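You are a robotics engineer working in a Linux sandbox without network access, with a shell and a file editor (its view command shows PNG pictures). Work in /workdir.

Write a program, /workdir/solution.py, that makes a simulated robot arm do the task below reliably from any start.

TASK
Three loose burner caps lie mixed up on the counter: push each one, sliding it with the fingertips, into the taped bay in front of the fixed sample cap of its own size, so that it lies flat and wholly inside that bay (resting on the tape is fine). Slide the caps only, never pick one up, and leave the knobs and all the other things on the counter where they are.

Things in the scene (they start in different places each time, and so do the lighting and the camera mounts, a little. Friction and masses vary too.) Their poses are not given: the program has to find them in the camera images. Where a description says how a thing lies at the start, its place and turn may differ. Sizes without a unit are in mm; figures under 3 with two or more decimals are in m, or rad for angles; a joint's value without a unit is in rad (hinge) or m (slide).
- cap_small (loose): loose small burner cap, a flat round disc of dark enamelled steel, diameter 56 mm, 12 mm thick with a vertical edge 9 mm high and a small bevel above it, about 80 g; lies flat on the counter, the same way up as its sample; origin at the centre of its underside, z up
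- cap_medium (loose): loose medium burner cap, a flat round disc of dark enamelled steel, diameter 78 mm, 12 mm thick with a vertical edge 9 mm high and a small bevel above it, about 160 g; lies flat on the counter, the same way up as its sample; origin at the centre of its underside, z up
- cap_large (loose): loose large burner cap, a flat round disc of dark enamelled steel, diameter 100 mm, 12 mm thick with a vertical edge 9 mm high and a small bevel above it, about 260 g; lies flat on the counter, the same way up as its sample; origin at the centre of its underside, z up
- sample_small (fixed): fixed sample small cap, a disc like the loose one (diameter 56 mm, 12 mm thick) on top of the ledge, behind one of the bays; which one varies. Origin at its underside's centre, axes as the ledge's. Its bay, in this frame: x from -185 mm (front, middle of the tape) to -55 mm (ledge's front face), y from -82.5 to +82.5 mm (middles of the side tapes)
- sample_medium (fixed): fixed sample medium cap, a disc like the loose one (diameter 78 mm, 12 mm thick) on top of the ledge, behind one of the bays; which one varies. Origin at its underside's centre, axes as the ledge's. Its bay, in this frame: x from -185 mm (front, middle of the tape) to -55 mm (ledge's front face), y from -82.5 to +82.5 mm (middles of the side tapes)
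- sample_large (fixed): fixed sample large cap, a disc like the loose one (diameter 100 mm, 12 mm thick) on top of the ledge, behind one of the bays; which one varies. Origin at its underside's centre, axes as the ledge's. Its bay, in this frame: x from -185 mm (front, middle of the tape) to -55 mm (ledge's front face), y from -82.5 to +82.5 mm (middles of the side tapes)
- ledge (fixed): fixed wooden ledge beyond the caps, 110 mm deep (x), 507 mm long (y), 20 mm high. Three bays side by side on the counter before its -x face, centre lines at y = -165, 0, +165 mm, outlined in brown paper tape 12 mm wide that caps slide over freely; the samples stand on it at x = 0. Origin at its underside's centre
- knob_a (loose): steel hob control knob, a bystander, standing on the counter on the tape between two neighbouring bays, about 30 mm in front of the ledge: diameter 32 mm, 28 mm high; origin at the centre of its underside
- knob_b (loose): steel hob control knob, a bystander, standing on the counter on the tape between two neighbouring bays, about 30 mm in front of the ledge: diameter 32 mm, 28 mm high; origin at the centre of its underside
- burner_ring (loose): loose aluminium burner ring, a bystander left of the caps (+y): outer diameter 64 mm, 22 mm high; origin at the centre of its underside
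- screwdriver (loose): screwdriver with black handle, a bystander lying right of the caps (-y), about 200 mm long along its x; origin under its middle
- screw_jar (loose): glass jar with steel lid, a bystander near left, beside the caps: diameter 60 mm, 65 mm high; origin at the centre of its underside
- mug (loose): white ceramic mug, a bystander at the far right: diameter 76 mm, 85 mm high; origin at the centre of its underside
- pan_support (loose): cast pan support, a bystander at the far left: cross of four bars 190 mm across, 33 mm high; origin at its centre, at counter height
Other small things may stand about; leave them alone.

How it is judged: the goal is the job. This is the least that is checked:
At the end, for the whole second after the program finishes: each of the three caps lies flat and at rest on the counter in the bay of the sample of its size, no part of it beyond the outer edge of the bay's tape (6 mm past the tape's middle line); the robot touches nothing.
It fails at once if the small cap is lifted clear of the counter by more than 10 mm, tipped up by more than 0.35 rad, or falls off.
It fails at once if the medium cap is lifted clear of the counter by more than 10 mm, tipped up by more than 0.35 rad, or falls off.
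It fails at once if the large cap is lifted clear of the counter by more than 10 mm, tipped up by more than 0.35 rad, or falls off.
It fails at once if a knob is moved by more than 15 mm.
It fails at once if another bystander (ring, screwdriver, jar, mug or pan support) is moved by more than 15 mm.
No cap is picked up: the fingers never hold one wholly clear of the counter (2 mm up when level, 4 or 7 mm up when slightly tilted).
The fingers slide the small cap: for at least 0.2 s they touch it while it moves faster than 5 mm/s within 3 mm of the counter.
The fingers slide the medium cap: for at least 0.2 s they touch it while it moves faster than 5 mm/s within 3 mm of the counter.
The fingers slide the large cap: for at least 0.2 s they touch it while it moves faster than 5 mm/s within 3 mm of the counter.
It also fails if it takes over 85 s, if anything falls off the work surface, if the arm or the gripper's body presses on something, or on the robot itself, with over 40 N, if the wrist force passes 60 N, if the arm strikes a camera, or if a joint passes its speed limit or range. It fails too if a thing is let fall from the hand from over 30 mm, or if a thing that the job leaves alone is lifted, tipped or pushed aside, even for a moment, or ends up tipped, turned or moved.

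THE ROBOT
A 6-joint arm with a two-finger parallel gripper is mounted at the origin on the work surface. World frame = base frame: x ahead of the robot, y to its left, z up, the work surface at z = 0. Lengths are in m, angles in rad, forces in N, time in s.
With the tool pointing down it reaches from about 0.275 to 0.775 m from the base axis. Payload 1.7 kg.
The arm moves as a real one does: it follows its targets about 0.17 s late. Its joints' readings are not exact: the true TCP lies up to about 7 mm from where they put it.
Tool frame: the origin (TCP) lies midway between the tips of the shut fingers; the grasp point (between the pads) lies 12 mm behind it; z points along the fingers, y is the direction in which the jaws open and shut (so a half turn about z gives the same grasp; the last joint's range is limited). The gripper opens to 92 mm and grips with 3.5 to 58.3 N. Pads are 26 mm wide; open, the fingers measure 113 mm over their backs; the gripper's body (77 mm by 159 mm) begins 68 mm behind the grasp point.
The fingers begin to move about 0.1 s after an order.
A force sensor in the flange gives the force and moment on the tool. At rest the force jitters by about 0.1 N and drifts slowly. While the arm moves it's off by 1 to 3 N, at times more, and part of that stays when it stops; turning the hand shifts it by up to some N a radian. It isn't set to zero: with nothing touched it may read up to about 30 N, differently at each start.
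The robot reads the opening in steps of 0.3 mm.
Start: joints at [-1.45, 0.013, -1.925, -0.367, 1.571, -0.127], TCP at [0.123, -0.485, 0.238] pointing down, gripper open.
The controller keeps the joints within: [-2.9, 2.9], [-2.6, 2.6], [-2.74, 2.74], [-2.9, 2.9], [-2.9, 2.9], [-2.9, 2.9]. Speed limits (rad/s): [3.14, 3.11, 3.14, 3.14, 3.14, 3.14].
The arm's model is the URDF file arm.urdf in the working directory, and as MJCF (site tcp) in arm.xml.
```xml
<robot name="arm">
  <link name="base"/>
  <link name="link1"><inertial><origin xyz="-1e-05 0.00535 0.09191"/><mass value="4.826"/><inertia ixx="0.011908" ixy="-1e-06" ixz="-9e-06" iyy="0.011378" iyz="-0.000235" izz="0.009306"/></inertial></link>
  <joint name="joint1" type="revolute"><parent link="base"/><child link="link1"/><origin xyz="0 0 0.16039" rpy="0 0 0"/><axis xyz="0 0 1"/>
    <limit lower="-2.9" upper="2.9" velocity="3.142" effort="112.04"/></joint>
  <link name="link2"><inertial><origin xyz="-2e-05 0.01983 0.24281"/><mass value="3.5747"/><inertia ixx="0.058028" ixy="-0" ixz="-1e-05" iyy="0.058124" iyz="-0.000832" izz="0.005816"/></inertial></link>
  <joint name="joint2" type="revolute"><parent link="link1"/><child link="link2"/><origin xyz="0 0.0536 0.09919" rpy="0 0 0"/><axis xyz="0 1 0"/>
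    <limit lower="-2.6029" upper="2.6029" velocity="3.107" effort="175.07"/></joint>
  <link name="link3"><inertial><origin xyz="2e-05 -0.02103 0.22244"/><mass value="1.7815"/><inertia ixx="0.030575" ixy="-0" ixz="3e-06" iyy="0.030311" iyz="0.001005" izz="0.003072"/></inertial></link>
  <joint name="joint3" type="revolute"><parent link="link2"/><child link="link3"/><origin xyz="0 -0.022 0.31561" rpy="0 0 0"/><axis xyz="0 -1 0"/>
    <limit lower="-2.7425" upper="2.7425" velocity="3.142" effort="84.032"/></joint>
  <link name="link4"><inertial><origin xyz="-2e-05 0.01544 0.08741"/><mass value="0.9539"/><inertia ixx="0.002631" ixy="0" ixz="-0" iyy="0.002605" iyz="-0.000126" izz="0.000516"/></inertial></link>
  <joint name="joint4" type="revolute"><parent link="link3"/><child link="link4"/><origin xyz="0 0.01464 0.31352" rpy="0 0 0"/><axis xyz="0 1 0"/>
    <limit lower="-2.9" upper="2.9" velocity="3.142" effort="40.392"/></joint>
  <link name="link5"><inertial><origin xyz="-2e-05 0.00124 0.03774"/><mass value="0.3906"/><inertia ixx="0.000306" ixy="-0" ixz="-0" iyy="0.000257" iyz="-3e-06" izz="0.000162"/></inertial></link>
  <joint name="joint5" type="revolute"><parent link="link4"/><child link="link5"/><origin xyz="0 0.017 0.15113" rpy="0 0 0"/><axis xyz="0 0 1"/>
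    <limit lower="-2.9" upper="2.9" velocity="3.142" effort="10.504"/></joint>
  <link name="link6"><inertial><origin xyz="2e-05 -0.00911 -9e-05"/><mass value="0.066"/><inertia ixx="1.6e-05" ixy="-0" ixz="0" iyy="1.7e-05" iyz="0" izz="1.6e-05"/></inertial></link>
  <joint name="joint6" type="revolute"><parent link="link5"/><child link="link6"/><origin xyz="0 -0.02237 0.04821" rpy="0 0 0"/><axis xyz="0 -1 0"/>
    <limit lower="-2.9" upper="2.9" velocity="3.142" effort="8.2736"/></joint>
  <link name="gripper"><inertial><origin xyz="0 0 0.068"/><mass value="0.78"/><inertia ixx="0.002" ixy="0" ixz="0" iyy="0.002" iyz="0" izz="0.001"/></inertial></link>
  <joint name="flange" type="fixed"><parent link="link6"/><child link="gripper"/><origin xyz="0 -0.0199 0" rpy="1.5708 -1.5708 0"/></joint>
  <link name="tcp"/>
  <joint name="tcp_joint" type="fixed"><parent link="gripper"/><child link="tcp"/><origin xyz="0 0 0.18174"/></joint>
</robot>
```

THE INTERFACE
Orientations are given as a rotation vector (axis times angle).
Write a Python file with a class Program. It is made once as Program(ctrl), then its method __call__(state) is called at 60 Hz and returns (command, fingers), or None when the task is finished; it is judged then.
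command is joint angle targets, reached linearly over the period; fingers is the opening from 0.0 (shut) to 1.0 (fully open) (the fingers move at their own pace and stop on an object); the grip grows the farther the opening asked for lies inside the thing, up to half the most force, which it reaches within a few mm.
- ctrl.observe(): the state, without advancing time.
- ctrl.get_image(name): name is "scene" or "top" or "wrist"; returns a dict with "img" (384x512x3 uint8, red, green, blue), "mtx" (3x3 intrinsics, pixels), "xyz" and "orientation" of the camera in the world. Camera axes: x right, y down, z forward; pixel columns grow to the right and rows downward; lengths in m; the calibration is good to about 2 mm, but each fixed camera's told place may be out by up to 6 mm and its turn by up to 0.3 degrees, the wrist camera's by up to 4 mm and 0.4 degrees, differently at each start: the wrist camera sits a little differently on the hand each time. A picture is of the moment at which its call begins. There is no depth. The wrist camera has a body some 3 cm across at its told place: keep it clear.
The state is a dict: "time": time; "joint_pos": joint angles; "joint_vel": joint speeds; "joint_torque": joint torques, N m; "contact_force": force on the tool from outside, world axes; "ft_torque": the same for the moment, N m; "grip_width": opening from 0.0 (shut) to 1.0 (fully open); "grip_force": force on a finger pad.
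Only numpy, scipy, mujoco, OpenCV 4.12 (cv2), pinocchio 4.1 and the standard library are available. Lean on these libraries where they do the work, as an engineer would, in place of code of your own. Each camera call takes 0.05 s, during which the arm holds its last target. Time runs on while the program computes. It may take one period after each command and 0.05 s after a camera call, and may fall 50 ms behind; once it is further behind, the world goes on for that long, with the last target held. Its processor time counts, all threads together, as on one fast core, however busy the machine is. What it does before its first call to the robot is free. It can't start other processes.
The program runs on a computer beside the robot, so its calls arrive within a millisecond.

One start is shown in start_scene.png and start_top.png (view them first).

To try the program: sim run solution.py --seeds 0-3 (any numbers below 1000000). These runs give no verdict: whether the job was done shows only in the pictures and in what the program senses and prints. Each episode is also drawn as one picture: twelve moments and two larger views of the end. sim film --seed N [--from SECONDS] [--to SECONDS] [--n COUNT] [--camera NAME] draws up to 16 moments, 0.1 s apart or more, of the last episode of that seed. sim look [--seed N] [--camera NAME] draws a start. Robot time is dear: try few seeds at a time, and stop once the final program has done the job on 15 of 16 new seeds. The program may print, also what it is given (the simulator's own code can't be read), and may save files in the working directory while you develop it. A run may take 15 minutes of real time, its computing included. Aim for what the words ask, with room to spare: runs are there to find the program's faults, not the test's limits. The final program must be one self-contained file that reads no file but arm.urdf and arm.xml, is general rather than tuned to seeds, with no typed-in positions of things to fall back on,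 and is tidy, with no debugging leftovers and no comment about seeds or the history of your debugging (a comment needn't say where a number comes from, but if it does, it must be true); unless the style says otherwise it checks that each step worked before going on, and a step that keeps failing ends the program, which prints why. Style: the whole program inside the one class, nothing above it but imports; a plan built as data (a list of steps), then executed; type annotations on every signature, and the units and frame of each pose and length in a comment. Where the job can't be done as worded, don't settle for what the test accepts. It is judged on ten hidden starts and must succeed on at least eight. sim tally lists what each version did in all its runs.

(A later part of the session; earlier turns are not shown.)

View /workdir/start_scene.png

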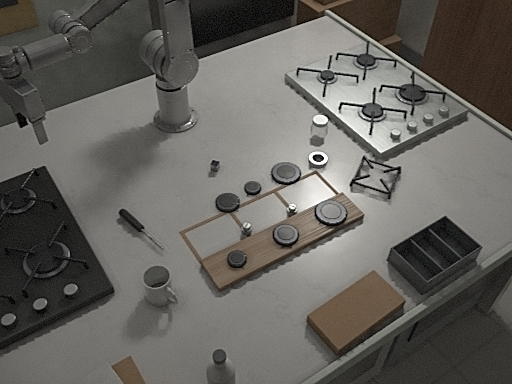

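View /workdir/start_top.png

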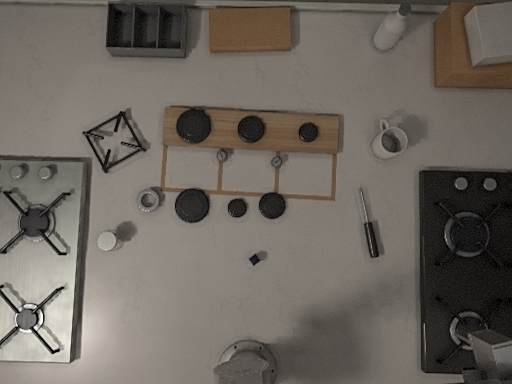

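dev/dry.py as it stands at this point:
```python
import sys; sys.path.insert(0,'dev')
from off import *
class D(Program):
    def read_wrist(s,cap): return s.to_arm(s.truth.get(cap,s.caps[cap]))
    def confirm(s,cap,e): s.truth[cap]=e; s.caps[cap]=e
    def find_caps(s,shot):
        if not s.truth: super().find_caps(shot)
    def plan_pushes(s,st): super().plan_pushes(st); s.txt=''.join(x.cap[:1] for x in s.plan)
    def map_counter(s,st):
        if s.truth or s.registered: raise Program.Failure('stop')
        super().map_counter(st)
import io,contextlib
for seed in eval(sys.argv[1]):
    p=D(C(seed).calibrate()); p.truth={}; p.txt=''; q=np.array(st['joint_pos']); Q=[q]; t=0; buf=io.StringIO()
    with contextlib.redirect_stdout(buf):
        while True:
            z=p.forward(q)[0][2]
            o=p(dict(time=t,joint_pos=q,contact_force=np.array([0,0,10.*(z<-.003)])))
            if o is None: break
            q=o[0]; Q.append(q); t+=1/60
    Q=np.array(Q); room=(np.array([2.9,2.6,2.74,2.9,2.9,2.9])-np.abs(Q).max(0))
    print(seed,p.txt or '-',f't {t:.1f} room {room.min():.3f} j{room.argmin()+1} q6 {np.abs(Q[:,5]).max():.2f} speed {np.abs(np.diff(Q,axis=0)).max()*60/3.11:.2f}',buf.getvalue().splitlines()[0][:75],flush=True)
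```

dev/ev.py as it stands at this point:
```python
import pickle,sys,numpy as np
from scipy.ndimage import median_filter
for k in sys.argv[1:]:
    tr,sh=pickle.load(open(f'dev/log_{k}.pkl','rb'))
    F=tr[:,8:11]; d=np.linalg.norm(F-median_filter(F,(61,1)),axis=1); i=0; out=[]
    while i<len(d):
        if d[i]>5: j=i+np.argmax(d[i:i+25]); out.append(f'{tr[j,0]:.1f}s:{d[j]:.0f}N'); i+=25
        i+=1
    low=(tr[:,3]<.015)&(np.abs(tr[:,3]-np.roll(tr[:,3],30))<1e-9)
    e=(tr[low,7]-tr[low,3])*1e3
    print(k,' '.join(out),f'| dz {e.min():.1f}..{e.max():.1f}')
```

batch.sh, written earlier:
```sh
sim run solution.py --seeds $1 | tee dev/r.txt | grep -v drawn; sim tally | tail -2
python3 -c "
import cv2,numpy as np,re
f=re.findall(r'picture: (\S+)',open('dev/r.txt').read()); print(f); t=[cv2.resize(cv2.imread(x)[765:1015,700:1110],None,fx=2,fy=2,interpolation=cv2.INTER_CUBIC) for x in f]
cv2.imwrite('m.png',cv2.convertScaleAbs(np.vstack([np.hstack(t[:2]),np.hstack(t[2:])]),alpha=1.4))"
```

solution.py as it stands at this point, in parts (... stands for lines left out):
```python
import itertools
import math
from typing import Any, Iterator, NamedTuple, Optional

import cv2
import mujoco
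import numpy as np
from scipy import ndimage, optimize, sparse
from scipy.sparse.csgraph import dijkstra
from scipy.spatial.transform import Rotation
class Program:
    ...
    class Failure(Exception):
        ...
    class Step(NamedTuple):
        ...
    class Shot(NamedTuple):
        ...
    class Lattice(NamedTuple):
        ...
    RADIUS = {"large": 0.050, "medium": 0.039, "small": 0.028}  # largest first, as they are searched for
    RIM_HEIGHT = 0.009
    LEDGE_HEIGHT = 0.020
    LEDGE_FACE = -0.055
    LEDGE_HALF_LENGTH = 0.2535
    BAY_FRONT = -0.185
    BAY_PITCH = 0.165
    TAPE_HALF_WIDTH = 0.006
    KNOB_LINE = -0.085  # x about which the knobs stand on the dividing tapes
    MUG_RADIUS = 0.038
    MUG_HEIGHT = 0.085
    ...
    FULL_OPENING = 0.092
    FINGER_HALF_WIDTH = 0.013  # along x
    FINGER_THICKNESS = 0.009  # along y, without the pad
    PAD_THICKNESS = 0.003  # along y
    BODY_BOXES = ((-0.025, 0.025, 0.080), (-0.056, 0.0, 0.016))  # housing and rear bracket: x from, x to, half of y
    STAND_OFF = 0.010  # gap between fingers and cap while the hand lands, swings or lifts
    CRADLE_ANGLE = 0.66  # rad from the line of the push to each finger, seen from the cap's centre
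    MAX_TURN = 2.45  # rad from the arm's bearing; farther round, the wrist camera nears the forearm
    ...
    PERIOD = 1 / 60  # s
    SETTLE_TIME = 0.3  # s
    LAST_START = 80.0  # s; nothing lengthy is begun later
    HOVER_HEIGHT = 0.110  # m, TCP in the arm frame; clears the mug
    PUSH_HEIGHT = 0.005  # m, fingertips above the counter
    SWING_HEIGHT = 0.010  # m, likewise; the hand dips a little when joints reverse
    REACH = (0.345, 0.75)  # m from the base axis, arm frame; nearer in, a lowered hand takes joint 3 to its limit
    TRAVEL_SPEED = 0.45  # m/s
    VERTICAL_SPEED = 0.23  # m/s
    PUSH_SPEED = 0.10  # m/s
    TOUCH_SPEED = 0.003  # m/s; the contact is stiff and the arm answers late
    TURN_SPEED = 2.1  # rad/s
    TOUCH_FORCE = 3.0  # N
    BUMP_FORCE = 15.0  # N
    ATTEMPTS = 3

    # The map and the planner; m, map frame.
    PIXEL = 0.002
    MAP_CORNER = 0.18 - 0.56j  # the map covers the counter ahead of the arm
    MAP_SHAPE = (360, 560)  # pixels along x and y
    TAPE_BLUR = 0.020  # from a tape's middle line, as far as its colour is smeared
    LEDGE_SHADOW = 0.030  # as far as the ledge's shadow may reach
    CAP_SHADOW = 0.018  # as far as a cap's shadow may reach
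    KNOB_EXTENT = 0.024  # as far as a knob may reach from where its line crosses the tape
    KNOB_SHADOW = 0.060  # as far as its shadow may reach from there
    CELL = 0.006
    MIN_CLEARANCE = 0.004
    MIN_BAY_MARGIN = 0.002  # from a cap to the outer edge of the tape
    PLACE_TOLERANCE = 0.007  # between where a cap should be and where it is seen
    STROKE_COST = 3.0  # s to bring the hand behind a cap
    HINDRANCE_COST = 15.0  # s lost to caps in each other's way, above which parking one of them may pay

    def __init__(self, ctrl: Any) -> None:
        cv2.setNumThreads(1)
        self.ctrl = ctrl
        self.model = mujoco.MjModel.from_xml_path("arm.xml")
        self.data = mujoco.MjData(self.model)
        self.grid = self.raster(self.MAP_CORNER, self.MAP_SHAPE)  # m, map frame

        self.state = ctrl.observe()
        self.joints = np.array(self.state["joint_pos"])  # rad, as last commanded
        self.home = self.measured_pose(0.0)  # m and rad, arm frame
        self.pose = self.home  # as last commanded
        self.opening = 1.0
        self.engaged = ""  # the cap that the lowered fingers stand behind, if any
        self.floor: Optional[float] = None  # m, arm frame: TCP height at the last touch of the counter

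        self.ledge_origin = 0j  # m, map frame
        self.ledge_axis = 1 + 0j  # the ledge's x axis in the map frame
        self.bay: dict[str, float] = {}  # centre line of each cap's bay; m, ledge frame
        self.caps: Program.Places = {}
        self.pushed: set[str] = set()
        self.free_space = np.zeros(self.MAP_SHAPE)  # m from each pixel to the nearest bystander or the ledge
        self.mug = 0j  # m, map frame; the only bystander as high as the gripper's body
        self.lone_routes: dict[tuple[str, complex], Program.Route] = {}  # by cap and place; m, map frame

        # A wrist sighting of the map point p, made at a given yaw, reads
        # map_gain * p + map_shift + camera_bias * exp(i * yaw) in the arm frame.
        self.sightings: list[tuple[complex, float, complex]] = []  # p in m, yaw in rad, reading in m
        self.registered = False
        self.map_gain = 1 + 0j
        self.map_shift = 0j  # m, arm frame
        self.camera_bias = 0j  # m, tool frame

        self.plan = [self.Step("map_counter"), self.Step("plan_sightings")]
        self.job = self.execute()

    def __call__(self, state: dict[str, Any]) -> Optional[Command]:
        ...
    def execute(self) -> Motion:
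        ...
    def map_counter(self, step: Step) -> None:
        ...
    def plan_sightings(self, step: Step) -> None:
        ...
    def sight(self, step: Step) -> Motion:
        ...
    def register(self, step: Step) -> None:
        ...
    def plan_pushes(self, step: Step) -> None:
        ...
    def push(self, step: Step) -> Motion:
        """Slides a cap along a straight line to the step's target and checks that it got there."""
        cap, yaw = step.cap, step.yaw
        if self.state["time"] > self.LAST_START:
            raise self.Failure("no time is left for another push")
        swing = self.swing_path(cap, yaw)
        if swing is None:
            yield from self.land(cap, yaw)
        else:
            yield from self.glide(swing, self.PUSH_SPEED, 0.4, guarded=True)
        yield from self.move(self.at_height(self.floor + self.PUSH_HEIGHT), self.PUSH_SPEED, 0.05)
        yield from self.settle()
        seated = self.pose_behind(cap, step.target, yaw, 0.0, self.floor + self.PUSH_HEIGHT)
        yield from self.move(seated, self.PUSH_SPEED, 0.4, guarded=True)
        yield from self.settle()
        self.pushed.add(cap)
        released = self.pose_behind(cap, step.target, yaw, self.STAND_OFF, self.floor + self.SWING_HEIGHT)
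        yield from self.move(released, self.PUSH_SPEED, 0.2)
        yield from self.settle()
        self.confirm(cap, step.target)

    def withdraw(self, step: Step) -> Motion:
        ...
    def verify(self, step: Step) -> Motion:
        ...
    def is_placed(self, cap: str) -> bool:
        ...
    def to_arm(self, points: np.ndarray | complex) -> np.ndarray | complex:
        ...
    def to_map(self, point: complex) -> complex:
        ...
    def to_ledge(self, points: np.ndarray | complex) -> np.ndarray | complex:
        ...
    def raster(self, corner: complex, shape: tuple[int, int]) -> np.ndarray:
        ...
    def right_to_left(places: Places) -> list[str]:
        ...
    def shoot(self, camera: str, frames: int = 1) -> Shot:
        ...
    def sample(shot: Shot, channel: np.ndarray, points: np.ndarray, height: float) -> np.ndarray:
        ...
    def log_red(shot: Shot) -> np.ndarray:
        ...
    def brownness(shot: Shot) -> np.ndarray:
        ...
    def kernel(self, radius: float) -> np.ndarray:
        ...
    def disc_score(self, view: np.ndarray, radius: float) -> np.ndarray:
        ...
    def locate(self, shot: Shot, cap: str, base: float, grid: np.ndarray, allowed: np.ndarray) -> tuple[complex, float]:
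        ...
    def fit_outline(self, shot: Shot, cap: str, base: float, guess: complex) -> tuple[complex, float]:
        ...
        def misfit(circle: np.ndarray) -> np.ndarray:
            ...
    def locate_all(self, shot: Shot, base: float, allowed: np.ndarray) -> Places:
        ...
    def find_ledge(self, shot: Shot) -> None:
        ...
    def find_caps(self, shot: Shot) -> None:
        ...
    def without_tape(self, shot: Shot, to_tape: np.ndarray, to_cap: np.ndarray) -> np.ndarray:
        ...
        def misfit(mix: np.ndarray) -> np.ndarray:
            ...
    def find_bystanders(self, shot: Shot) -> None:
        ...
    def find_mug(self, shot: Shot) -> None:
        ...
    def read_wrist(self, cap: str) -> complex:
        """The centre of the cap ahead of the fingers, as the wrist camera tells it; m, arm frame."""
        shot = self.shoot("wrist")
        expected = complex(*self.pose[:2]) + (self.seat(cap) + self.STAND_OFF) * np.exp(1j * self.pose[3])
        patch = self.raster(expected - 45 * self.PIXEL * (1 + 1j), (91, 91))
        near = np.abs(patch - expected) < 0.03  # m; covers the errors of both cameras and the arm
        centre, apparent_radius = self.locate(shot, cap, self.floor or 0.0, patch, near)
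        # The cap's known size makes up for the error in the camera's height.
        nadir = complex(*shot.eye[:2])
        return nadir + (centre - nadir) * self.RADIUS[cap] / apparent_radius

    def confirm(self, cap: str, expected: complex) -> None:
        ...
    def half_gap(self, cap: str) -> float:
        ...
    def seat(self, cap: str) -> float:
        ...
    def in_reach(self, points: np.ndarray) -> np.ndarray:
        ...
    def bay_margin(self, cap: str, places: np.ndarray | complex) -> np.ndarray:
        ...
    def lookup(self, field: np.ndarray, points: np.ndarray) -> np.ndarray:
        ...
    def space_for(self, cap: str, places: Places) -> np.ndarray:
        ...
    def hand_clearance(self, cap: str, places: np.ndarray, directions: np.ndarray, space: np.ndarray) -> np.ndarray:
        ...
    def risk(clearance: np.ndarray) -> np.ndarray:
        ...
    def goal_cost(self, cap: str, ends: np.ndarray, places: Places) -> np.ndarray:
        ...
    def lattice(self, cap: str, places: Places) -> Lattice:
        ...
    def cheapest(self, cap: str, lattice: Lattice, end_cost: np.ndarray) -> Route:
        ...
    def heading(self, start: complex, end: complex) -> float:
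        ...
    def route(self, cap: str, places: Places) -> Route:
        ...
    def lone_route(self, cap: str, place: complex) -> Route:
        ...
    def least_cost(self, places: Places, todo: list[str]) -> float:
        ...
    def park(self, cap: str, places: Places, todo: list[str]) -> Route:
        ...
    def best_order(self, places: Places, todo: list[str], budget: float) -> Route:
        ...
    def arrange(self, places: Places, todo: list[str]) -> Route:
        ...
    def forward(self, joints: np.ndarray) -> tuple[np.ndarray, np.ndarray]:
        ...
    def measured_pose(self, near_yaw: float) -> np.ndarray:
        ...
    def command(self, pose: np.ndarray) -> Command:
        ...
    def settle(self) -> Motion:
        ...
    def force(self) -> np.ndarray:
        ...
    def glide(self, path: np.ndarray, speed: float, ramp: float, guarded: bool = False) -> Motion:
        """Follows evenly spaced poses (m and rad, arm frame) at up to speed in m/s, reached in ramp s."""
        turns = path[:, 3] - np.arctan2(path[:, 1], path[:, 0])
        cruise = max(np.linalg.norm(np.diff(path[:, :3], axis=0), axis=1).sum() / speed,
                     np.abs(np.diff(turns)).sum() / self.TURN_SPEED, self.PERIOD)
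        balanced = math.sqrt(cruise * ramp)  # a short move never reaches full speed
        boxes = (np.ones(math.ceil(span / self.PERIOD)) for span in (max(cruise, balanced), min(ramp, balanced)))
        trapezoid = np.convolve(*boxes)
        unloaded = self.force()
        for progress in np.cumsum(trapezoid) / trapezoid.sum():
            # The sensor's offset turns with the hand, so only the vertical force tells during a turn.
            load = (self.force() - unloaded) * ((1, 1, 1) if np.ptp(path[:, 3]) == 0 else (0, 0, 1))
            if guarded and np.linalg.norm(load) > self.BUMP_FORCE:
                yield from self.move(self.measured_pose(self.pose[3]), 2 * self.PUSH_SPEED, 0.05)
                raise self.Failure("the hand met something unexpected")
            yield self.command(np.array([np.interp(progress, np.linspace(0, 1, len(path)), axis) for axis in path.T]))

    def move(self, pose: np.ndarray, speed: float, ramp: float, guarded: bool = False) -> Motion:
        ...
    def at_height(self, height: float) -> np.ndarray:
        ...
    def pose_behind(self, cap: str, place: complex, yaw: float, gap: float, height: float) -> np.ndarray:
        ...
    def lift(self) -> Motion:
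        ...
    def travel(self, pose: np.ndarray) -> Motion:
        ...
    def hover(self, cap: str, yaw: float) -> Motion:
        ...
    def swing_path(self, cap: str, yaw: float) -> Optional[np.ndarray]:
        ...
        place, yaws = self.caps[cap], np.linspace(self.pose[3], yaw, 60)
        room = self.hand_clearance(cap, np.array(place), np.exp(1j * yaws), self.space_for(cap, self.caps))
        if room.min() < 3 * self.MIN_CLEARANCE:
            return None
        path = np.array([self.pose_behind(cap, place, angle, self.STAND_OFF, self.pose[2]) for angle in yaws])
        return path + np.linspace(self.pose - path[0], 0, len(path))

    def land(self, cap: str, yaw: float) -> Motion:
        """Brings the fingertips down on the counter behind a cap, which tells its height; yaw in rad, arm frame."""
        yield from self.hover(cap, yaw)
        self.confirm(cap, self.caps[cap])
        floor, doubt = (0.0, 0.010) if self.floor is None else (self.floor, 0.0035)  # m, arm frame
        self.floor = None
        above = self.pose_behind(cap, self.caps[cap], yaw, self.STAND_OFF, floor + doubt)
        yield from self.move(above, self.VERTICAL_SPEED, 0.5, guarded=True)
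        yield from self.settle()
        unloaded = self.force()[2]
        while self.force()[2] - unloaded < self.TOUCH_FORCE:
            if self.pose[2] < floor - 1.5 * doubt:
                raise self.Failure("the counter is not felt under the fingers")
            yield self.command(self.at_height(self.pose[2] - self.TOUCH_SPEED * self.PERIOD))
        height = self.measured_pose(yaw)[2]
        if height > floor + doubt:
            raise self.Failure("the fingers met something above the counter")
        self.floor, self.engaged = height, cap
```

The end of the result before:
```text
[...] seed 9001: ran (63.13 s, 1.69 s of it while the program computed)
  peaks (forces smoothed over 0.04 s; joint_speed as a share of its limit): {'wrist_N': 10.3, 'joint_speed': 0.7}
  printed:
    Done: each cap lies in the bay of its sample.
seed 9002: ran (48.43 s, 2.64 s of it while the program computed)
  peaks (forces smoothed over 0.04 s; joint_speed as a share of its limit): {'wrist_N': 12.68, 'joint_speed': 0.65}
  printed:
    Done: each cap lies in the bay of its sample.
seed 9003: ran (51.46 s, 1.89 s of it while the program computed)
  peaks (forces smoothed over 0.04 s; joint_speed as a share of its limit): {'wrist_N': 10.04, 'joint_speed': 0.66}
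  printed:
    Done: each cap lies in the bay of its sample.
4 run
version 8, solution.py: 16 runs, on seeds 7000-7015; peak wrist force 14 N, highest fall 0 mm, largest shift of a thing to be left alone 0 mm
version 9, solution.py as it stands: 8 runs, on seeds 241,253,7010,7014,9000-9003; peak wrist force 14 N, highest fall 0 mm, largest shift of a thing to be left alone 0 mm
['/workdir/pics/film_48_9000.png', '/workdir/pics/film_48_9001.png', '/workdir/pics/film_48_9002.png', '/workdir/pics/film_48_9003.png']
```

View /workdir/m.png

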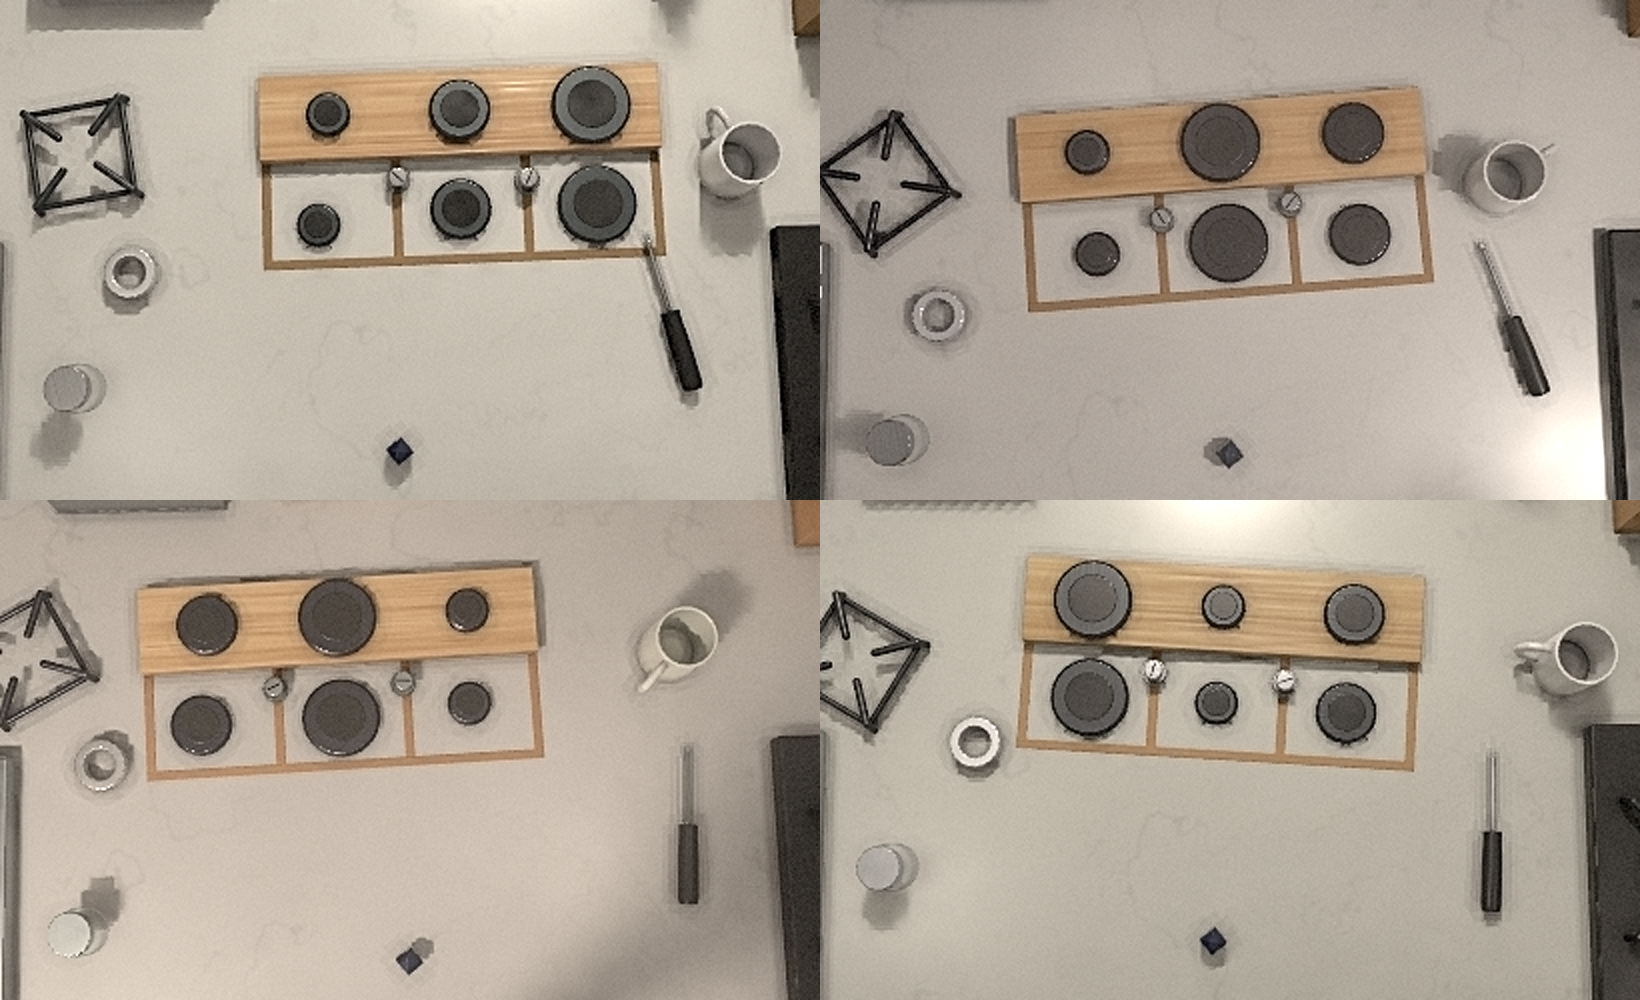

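```bash
cd /workdir; sh dev/batch.sh 9004-9007
```

View /workdir/m.png

```text
seed 9004: ran (48.6 s, 1.83 s of it while the program computed)
  peaks (forces smoothed over 0.04 s; joint_speed as a share of its limit): {'wrist_N': 11.87, 'joint_speed': 0.68}
  printed:
    Done: each cap lies in the bay of its sample.
seed 9005: ran (43.03 s, 4.22 s of it while the program computed)
  peaks (forces smoothed over 0.04 s; joint_speed as a share of its limit): {'wrist_N': 11.74, 'joint_speed': 0.66}
  printed:
    Trying again after verify: the large cap is not wholly inside its bay
    Trying again after plan_pushes: the large cap cannot be pushed into its bay without touching a bystander
    Trying again after plan_pushes: the large cap cannot be pushed into its bay without touching a bystander
    Stopped at plan_pushes: the large cap cannot be pushed into its bay without touching a bystander
seed 9006: ran (43.9 s, 2.12 s of it while the program computed)
  peaks (forces smoothed over 0.04 s; joint_speed as a share of its limit): {'wrist_N': 13.11, 'joint_speed': 0.66}
  printed:
    Done: each cap lies in the bay of its sample.
seed 9007: ran (52.92 s, 2.22 s of it while the program computed)
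  peaks (forces smoothed over 0.04 s; joint_speed as a share of its limit): {'wrist_N': 13.28, 'joint_speed': 0.67}
  printed:
    Done: each cap lies in the bay of its sample.
4 run
version 8, solution.py: 16 runs, on seeds 7000-7015; peak wrist force 14 N, highest fall 0 mm, largest shift of a thing to be left alone 0 mm
version 9, solution.py as it stands: 12 runs, on seeds 241,253,7010,7014,9000-9007; peak wrist force 14 N, highest fall 0 mm, largest shift of a thing to be left alone 0 mm
['/workdir/pics/film_52_9004.png', '/workdir/pics/film_52_9005.png', '/workdir/pics/film_52_9006.png', '/workdir/pics/film_52_9007.png']
```

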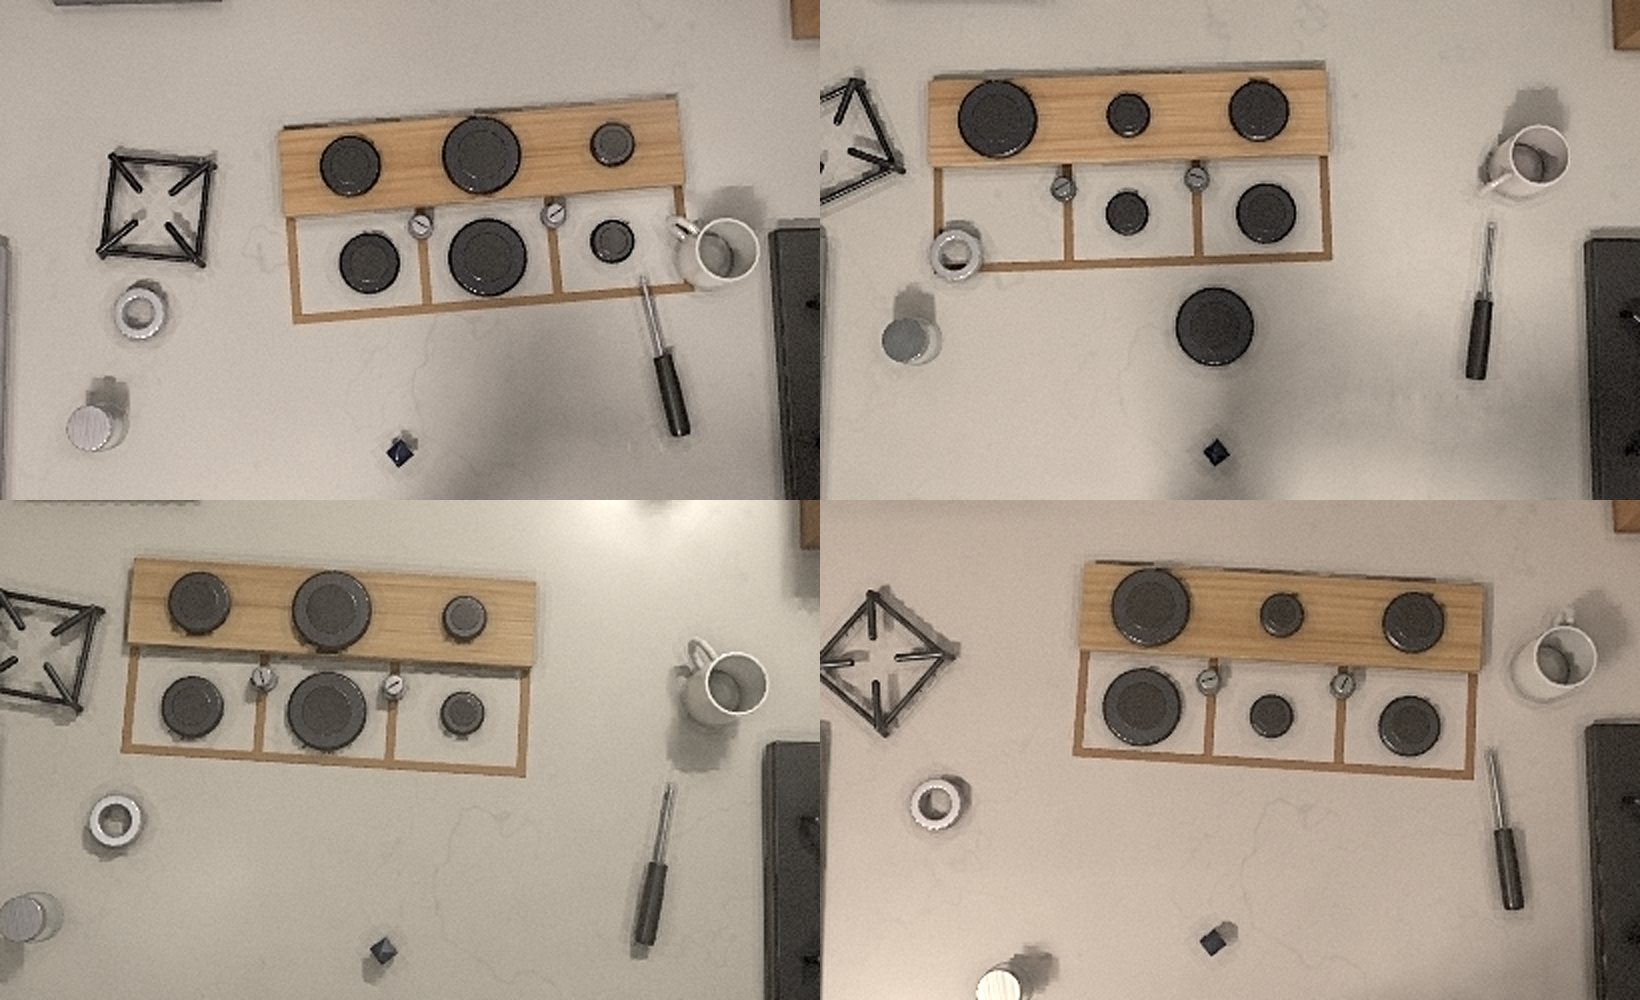

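```bash
cd /workdir; sh dev/batch.sh 9008-9011
```

View /workdir/m.png

```text
seed 9008: stopped at 85.00 s: out of time (85.0 s, 1.2 s of it while the program computed)
  peaks (forces smoothed over 0.04 s; joint_speed as a share of its limit): {'wrist_N': 10.93, 'joint_speed': 0.67}
seed 9009: ran (43.77 s, 2.18 s of it while the program computed)
  peaks (forces smoothed over 0.04 s; joint_speed as a share of its limit): {'wrist_N': 13.15, 'joint_speed': 0.65}
  printed:
    Done: each cap lies in the bay of its sample.
seed 9010: ran (53.78 s, 2.03 s of it while the program computed)
  peaks (forces smoothed over 0.04 s; joint_speed as a share of its limit): {'wrist_N': 13.51, 'joint_speed': 0.69}
  printed:
    Done: each cap lies in the bay of its sample.
seed 9011: ran (51.03 s, 1.66 s of it while the program computed)
  peaks (forces smoothed over 0.04 s; joint_speed as a share of its limit): {'wrist_N': 12.3, 'joint_speed': 0.66}
  printed:
    Done: each cap lies in the bay of its sample.
4 run
version 8, solution.py: 16 runs, on seeds 7000-7015; peak wrist force 14 N, highest fall 0 mm, largest shift of a thing to be left alone 0 mm
version 9, solution.py as it stands: 16 runs, on seeds 241,253,7010,7014,9000-9011; peak wrist force 14 N, highest fall 0 mm, largest shift of a thing to be left alone 0 mm
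['/workdir/pics/film_56_9008.png', '/workdir/pics/film_56_9009.png', '/workdir/pics/film_56_9010.png', '/workdir/pics/film_56_9011.png']
```

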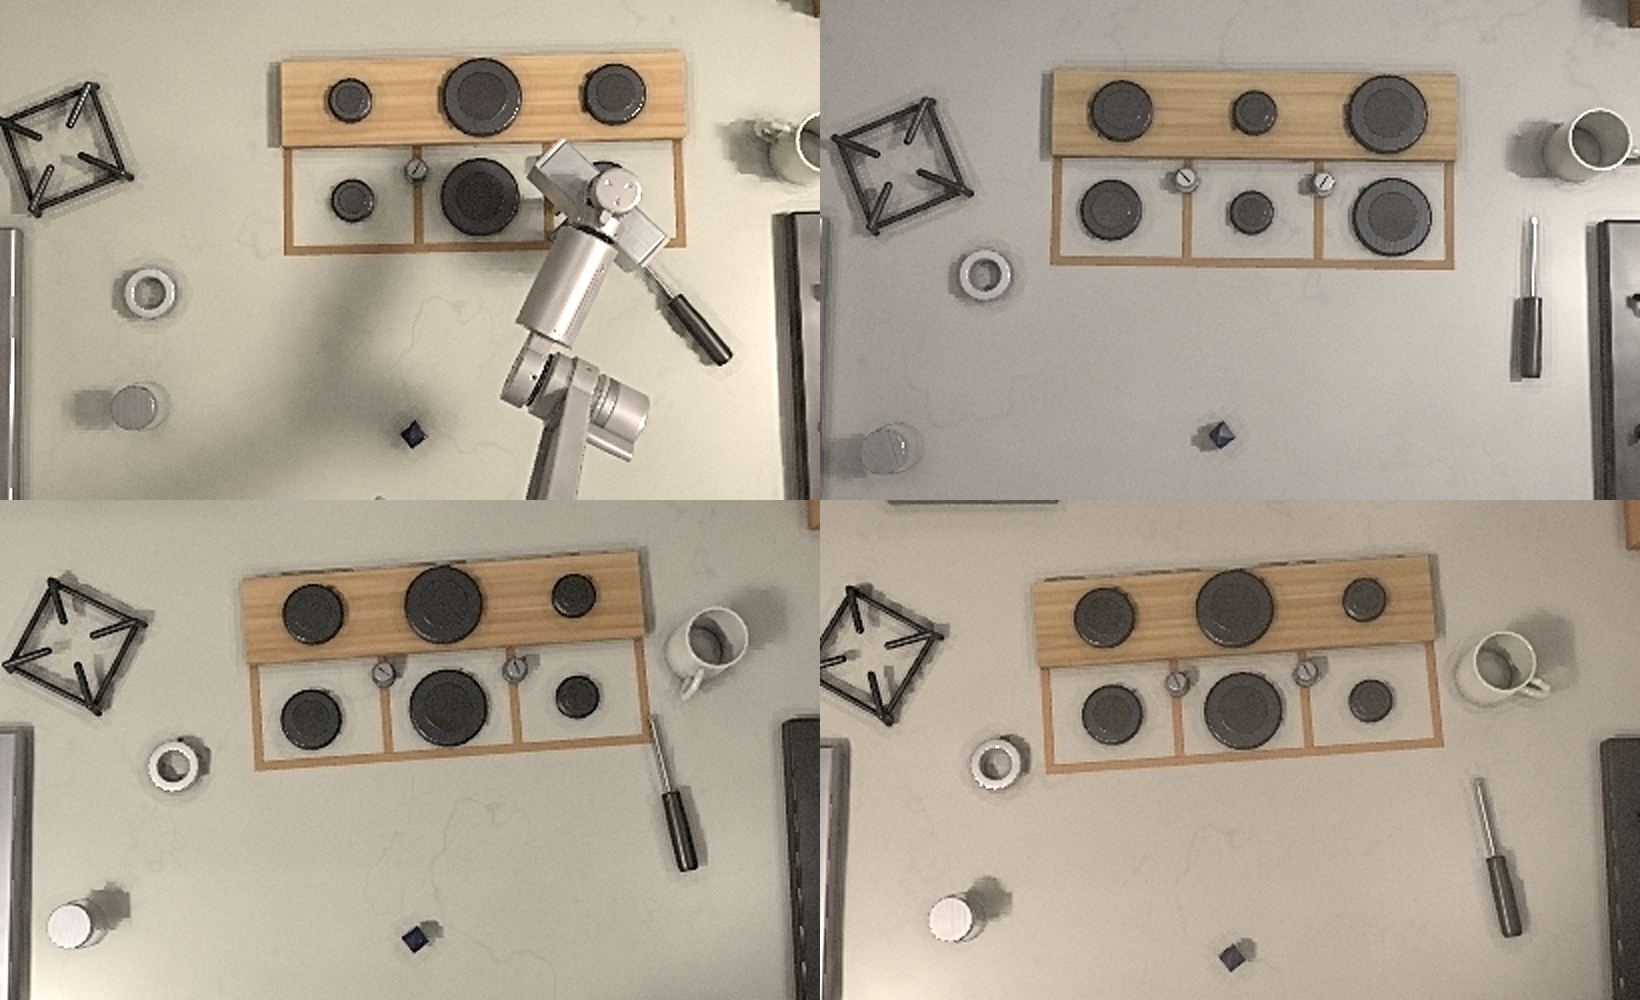

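```bash
cd /workdir; for s in 9005 9008; do f=$(sim look --seed $s --camera top | awk '{print $2}'); cp $f pics/look_$s.png; done; export OMP_NUM_THREADS=1; python3 dev/off.py '[9008,9005]'; python3 dev/dry.py '[9008]'; python3 -c "
import cv2; cv2.imwrite('m.png',cv2.resize(cv2.imread('dev/o9008.png')[:,:1000],None,fx=1.9,fy=1.9))"
```

View /workdir/m.png

View /workdir/pics/film_56_9008.png

```text
9008 map 0.86 plan 0.95 ssslllllmmmm len 1.52 cap 5 hand 6 margin 20 
9005 map 1.00 plan 2.06 mmssss len 1.11 cap 16 hand 18 margin -228 
9008 ssslllllmmmm t 84.9 room 0.306 j3 q6 2.45 speed 0.68 Stopped at push: no time is left for another push
```

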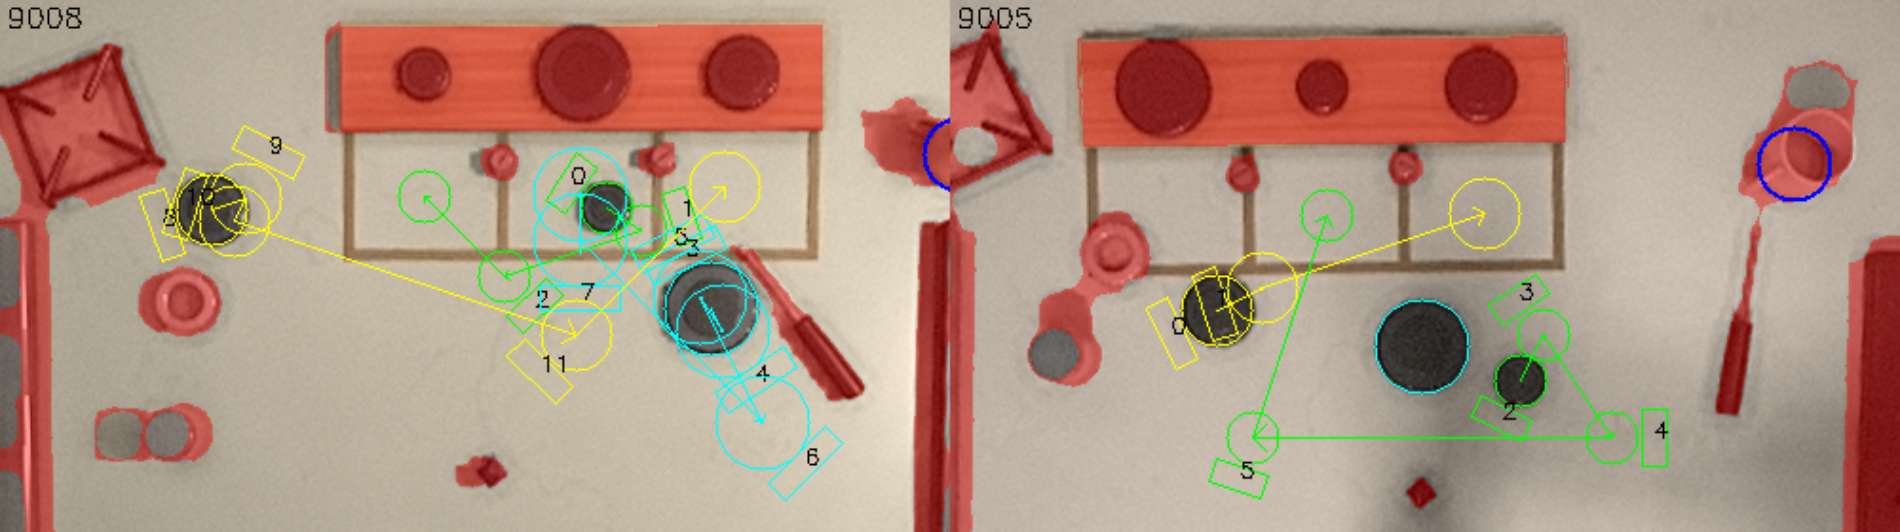

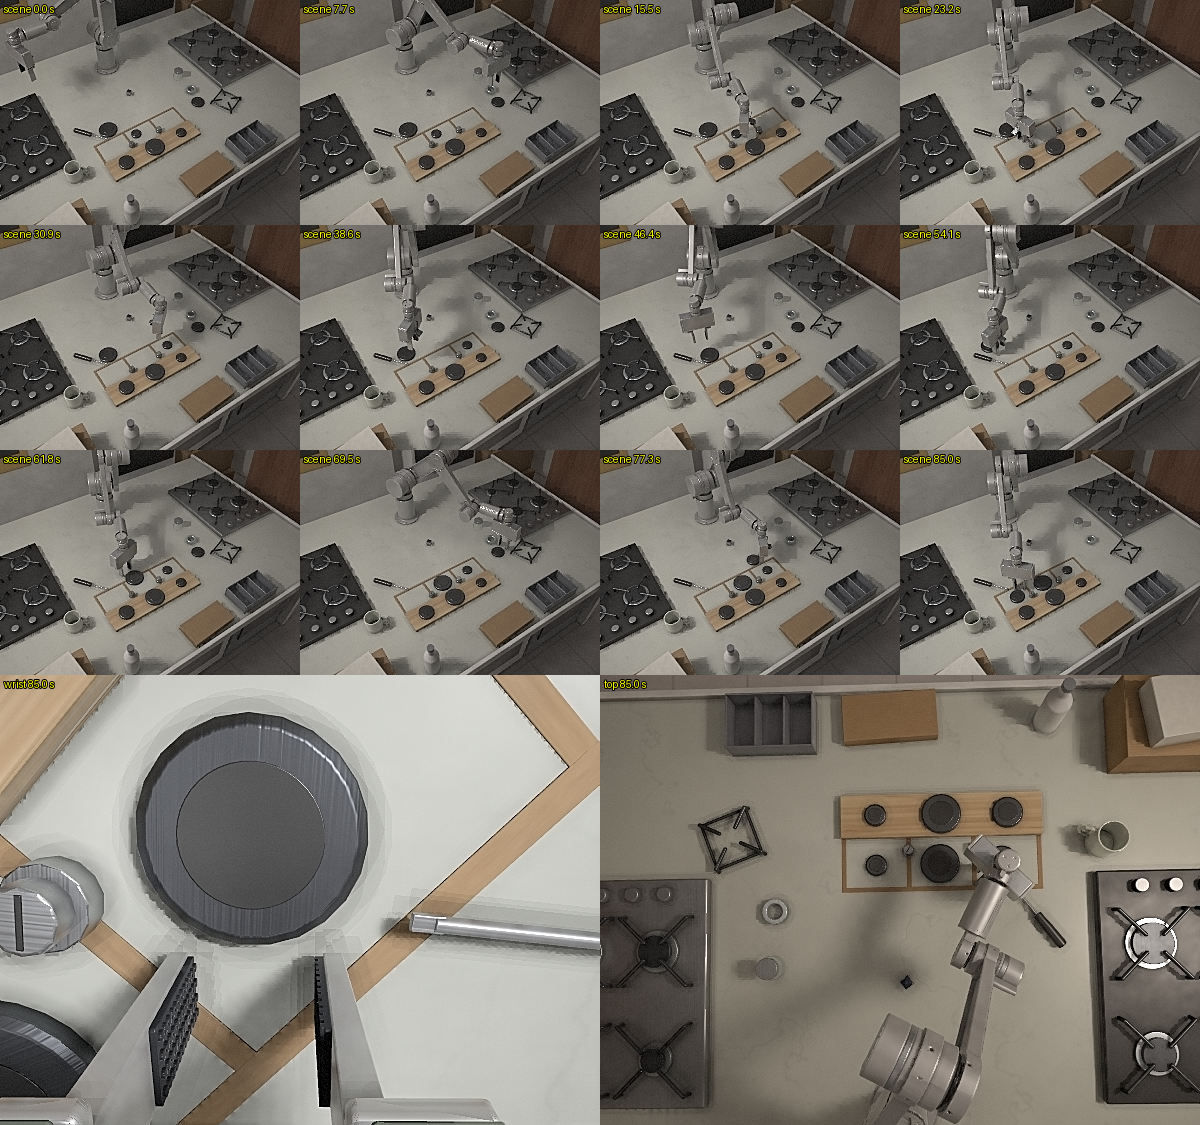

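```bash
cd /workdir; python3 - <<'E'
s=open('solution.py').read()
def rep(a,b):
    global s
    assert s.count(a)==1,a
    s=s.replace(a,b)
rep("PUSH_SPEED = 0.10","PUSH_SPEED = 0.13")
rep("self.PUSH_SPEED, 0.4, guarded=True)\n        yield from self.settle()","self.PUSH_SPEED, 0.45, guarded=True)\n        yield from self.settle()")
rep("2 * self.PUSH_SPEED, 0.05","self.VERTICAL_SPEED, 0.05")
rep("STROKE_COST = 3.0  # s to bring the hand behind a cap","STROKE_COST = 4.0  # s to bring the hand behind a cap and away again")
rep("    TOUCH_FORCE = 3.0  # N\n","    TOUCH_SPACING = 0.06  # m of reach over which one touch tells the counter's height\n    TOUCH_FORCE = 3.0  # N\n")
rep("        self.floor: Optional[float] = None  # m, arm frame: TCP height at the last touch of the counter\n",
"""        self.touches: list[tuple[float, float]] = []  # reach and TCP height at each touch of the counter; m, arm frame
        self.floor = 0.0  # the counter's height where the hand last landed; m, arm frame
""")
rep("self.floor or 0.0","self.floor")
rep("from typing import Any, Iterator, NamedTuple, Optional","from typing import Any, Iterator, NamedTuple, Optional")
rep('''        if self.state["time"] > self.LAST_START:
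            raise self.Failure("no time is left for another push")
''','''        if self.state["time"] + abs(step.target - self.caps[cap]) / self.PUSH_SPEED > self.LAST_START:
            raise self.Failure("no time is left for another push")
''')
i=s.index("    def land(self")
s=s[:i]+'''    def land(self, cap: str, yaw: float) -> Motion:
        """Brings the fingertips down behind a cap and makes sure of the counter's height; yaw in rad, arm frame."""
        yield from self.hover(cap, yaw)
        self.confirm(cap, self.caps[cap])
        reach = math.hypot(*self.pose[:2])
        spacing, floor = min(((abs(there - reach), height) for there, height in self.touches), default=(math.inf, 0.0))
        doubt = 0.0035 if self.touches else 0.010  # m by which the counter may be higher or lower than floor
        above = self.pose_behind(cap, self.caps[cap], yaw, self.STAND_OFF, floor + doubt)
        yield from self.move(above, self.VERTICAL_SPEED, 0.5, guarded=True)
        if spacing > self.TOUCH_SPACING:
            yield from self.touch_counter(floor - 1.5 * doubt)
            floor = self.measured_pose(yaw)[2]
            if floor > above[2]:
                raise self.Failure("the fingers met something above the counter")
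            self.touches.append((reach, floor))
        self.floor, self.engaged = floor, cap

    def touch_counter(self, lowest: float) -> Motion:
        """Lowers the hand until it feels the counter, at most to the height lowest; m, arm frame."""
        yield from self.settle()
        unloaded = self.force()[2]
        while self.force()[2] - unloaded < self.TOUCH_FORCE:
            if self.pose[2] < lowest:
                self.touches = []
                raise self.Failure("the counter is not felt under the fingers")
            yield self.command(self.at_height(self.pose[2] - self.TOUCH_SPEED * self.PERIOD))
'''
open('solution.py','w').write(s)
E
awk 'length>120' solution.py; export OMP_NUM_THREADS=1; S="([9008,7010,7014,5008]+list(range(1,145))+list(range(10200,10320)))"
for a in 0 1 2 3; do python3 dev/dry.py "$S[$a::4]" > dev/e$a.txt 2>&1 & done; wait; cat dev/e?.txt > dev/d.txt; wc -l < dev/d.txt; grep -c Done dev/d.txt; sort -k4 -n -r dev/d.txt | head -5 | cut -c1-64; echo; sort -k6 -n dev/d.txt | head -1| cut -c1-60; sort -k11 -n -r dev/d.txt | head -1| cut -c1-60; unset OMP_NUM_THREADS
cat solution.py dev/tail.py > dev/dbg.py; sim run dev/dbg.py --seeds 9008 | tee dev/r.txt; python3 dev/ev.py $(awk '/ log /{print $2}' dev/r.txt); sim tally | tail -2; cp $(grep -o '/workdir/pics/\S*' dev/r.txt) m.png
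```

View /workdir/m.png

```text
268
258
9008 ssslllllmmmm t 79.5 room 0.306 j3 q6 2.45 speed 0.72 Done: 
10253 mmmssslmm t 61.2 room 0.085 j3 q6 2.50 speed 0.69 Done: ea
10241 llmmmmmms t 60.9 room 0.330 j3 q6 2.47 speed 0.68 Done: ea
10230 mssllllmm t 58.8 room 0.363 j6 q6 2.54 speed 0.69 Done: ea
50 mmsslll t 56.8 room 0.124 j3 q6 2.22 speed 0.73 Done: each ca

25 mmllls t 49.9 room 0.051 j3 q6 2.42 speed 0.74 Done: each
25 mmllls t 49.9 room 0.051 j3 q6 2.42 speed 0.74 Done: each
seed 9008: ran (78.13 s, 1.68 s of it while the program computed)
  peaks (forces smoothed over 0.04 s; joint_speed as a share of its limit): {'wrist_N': 10.55, 'joint_speed': 0.71}
  printed:
    t=7.0 gain 0.9910-0.0019j shift@.5 -4.2+3.9j bias 0.3+2.3j res [0.1 0.3 0.2 0.1]
    plan ssslllllmmmm 0.8s
      t=9.1 small z=110 yaw -2.16 err(tool) -0.5+1.7j
      floor -3.5 r=0.61
      t=17.1 small z=7 yaw -2.16 err(tool) -1.0-0.2j
      t=20.4 small z=110 yaw 1.89 err(tool) -1.2+1.9j
      floor -3.5 r=0.61
      t=24.3 small z=7 yaw 1.89 err(tool) -1.0+0.3j
      t=27.9 small z=7 yaw 0.78 err(tool) -1.5+0.4j
      t=30.6 large z=110 yaw -2.68 err(tool) -0.3+0.7j
      floor -3.5 r=0.57
      t=33.5 large z=7 yaw -2.68 err(tool) 0.1-2.8j
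      t=36.4 large z=110 yaw 0.59 err(tool) -0.2-1.4j
      floor -2.8 r=0.50
      t=40.7 large z=7 yaw 0.59 err(tool) 0.0-0.3j
      t=43.6 large z=110 yaw -2.68 err(tool) -0.4+0.3j
      floor -3.5 r=0.58
      t=47.5 large z=7 yaw -2.68 err(tool) 0.1-2.5j
      t=53.6 large z=7 yaw 0.78 err(tool) -1.3+0.1j
      t=56.6 large z=7 yaw -0.00 err(tool) -1.4-0.1j
      t=58.9 medium z=110 yaw -1.25 err(tool) 0.0+1.0j
      floor -3.5 r=0.66
      t=62.0 medium z=7 yaw -1.25 err(tool) -0.9-0.1j
      t=64.8 medium z=7 yaw -1.89 err(tool) -0.6-0.0j
      t=69.5 medium z=7 yaw -2.04 err(tool) -0.9+0.1j
      t=74.2 medium z=7 yaw -0.79 err(tool) -1.4-0.2j
    margins {'large': (18.4, (-123+5j)), 'medium': (33.1, (-119+14j)), 'small': (39.6, (-123+0j))}
    Done: each cap lies in the bay of its sample.
    log 1fd64b
seed 9008 drawn, picture: /workdir/pics/film_57_9008.png
1 run
1fd64b 15.1s:8N 38.9s:12N | dz -2.8..4.4
version 10, dev/dbg.py: 1 runs, on seeds 9008; peak wrist force 11 N, highest fall 0 mm, largest shift of a thing to be left alone 0 mm
The program as it stands hasn't run.
```

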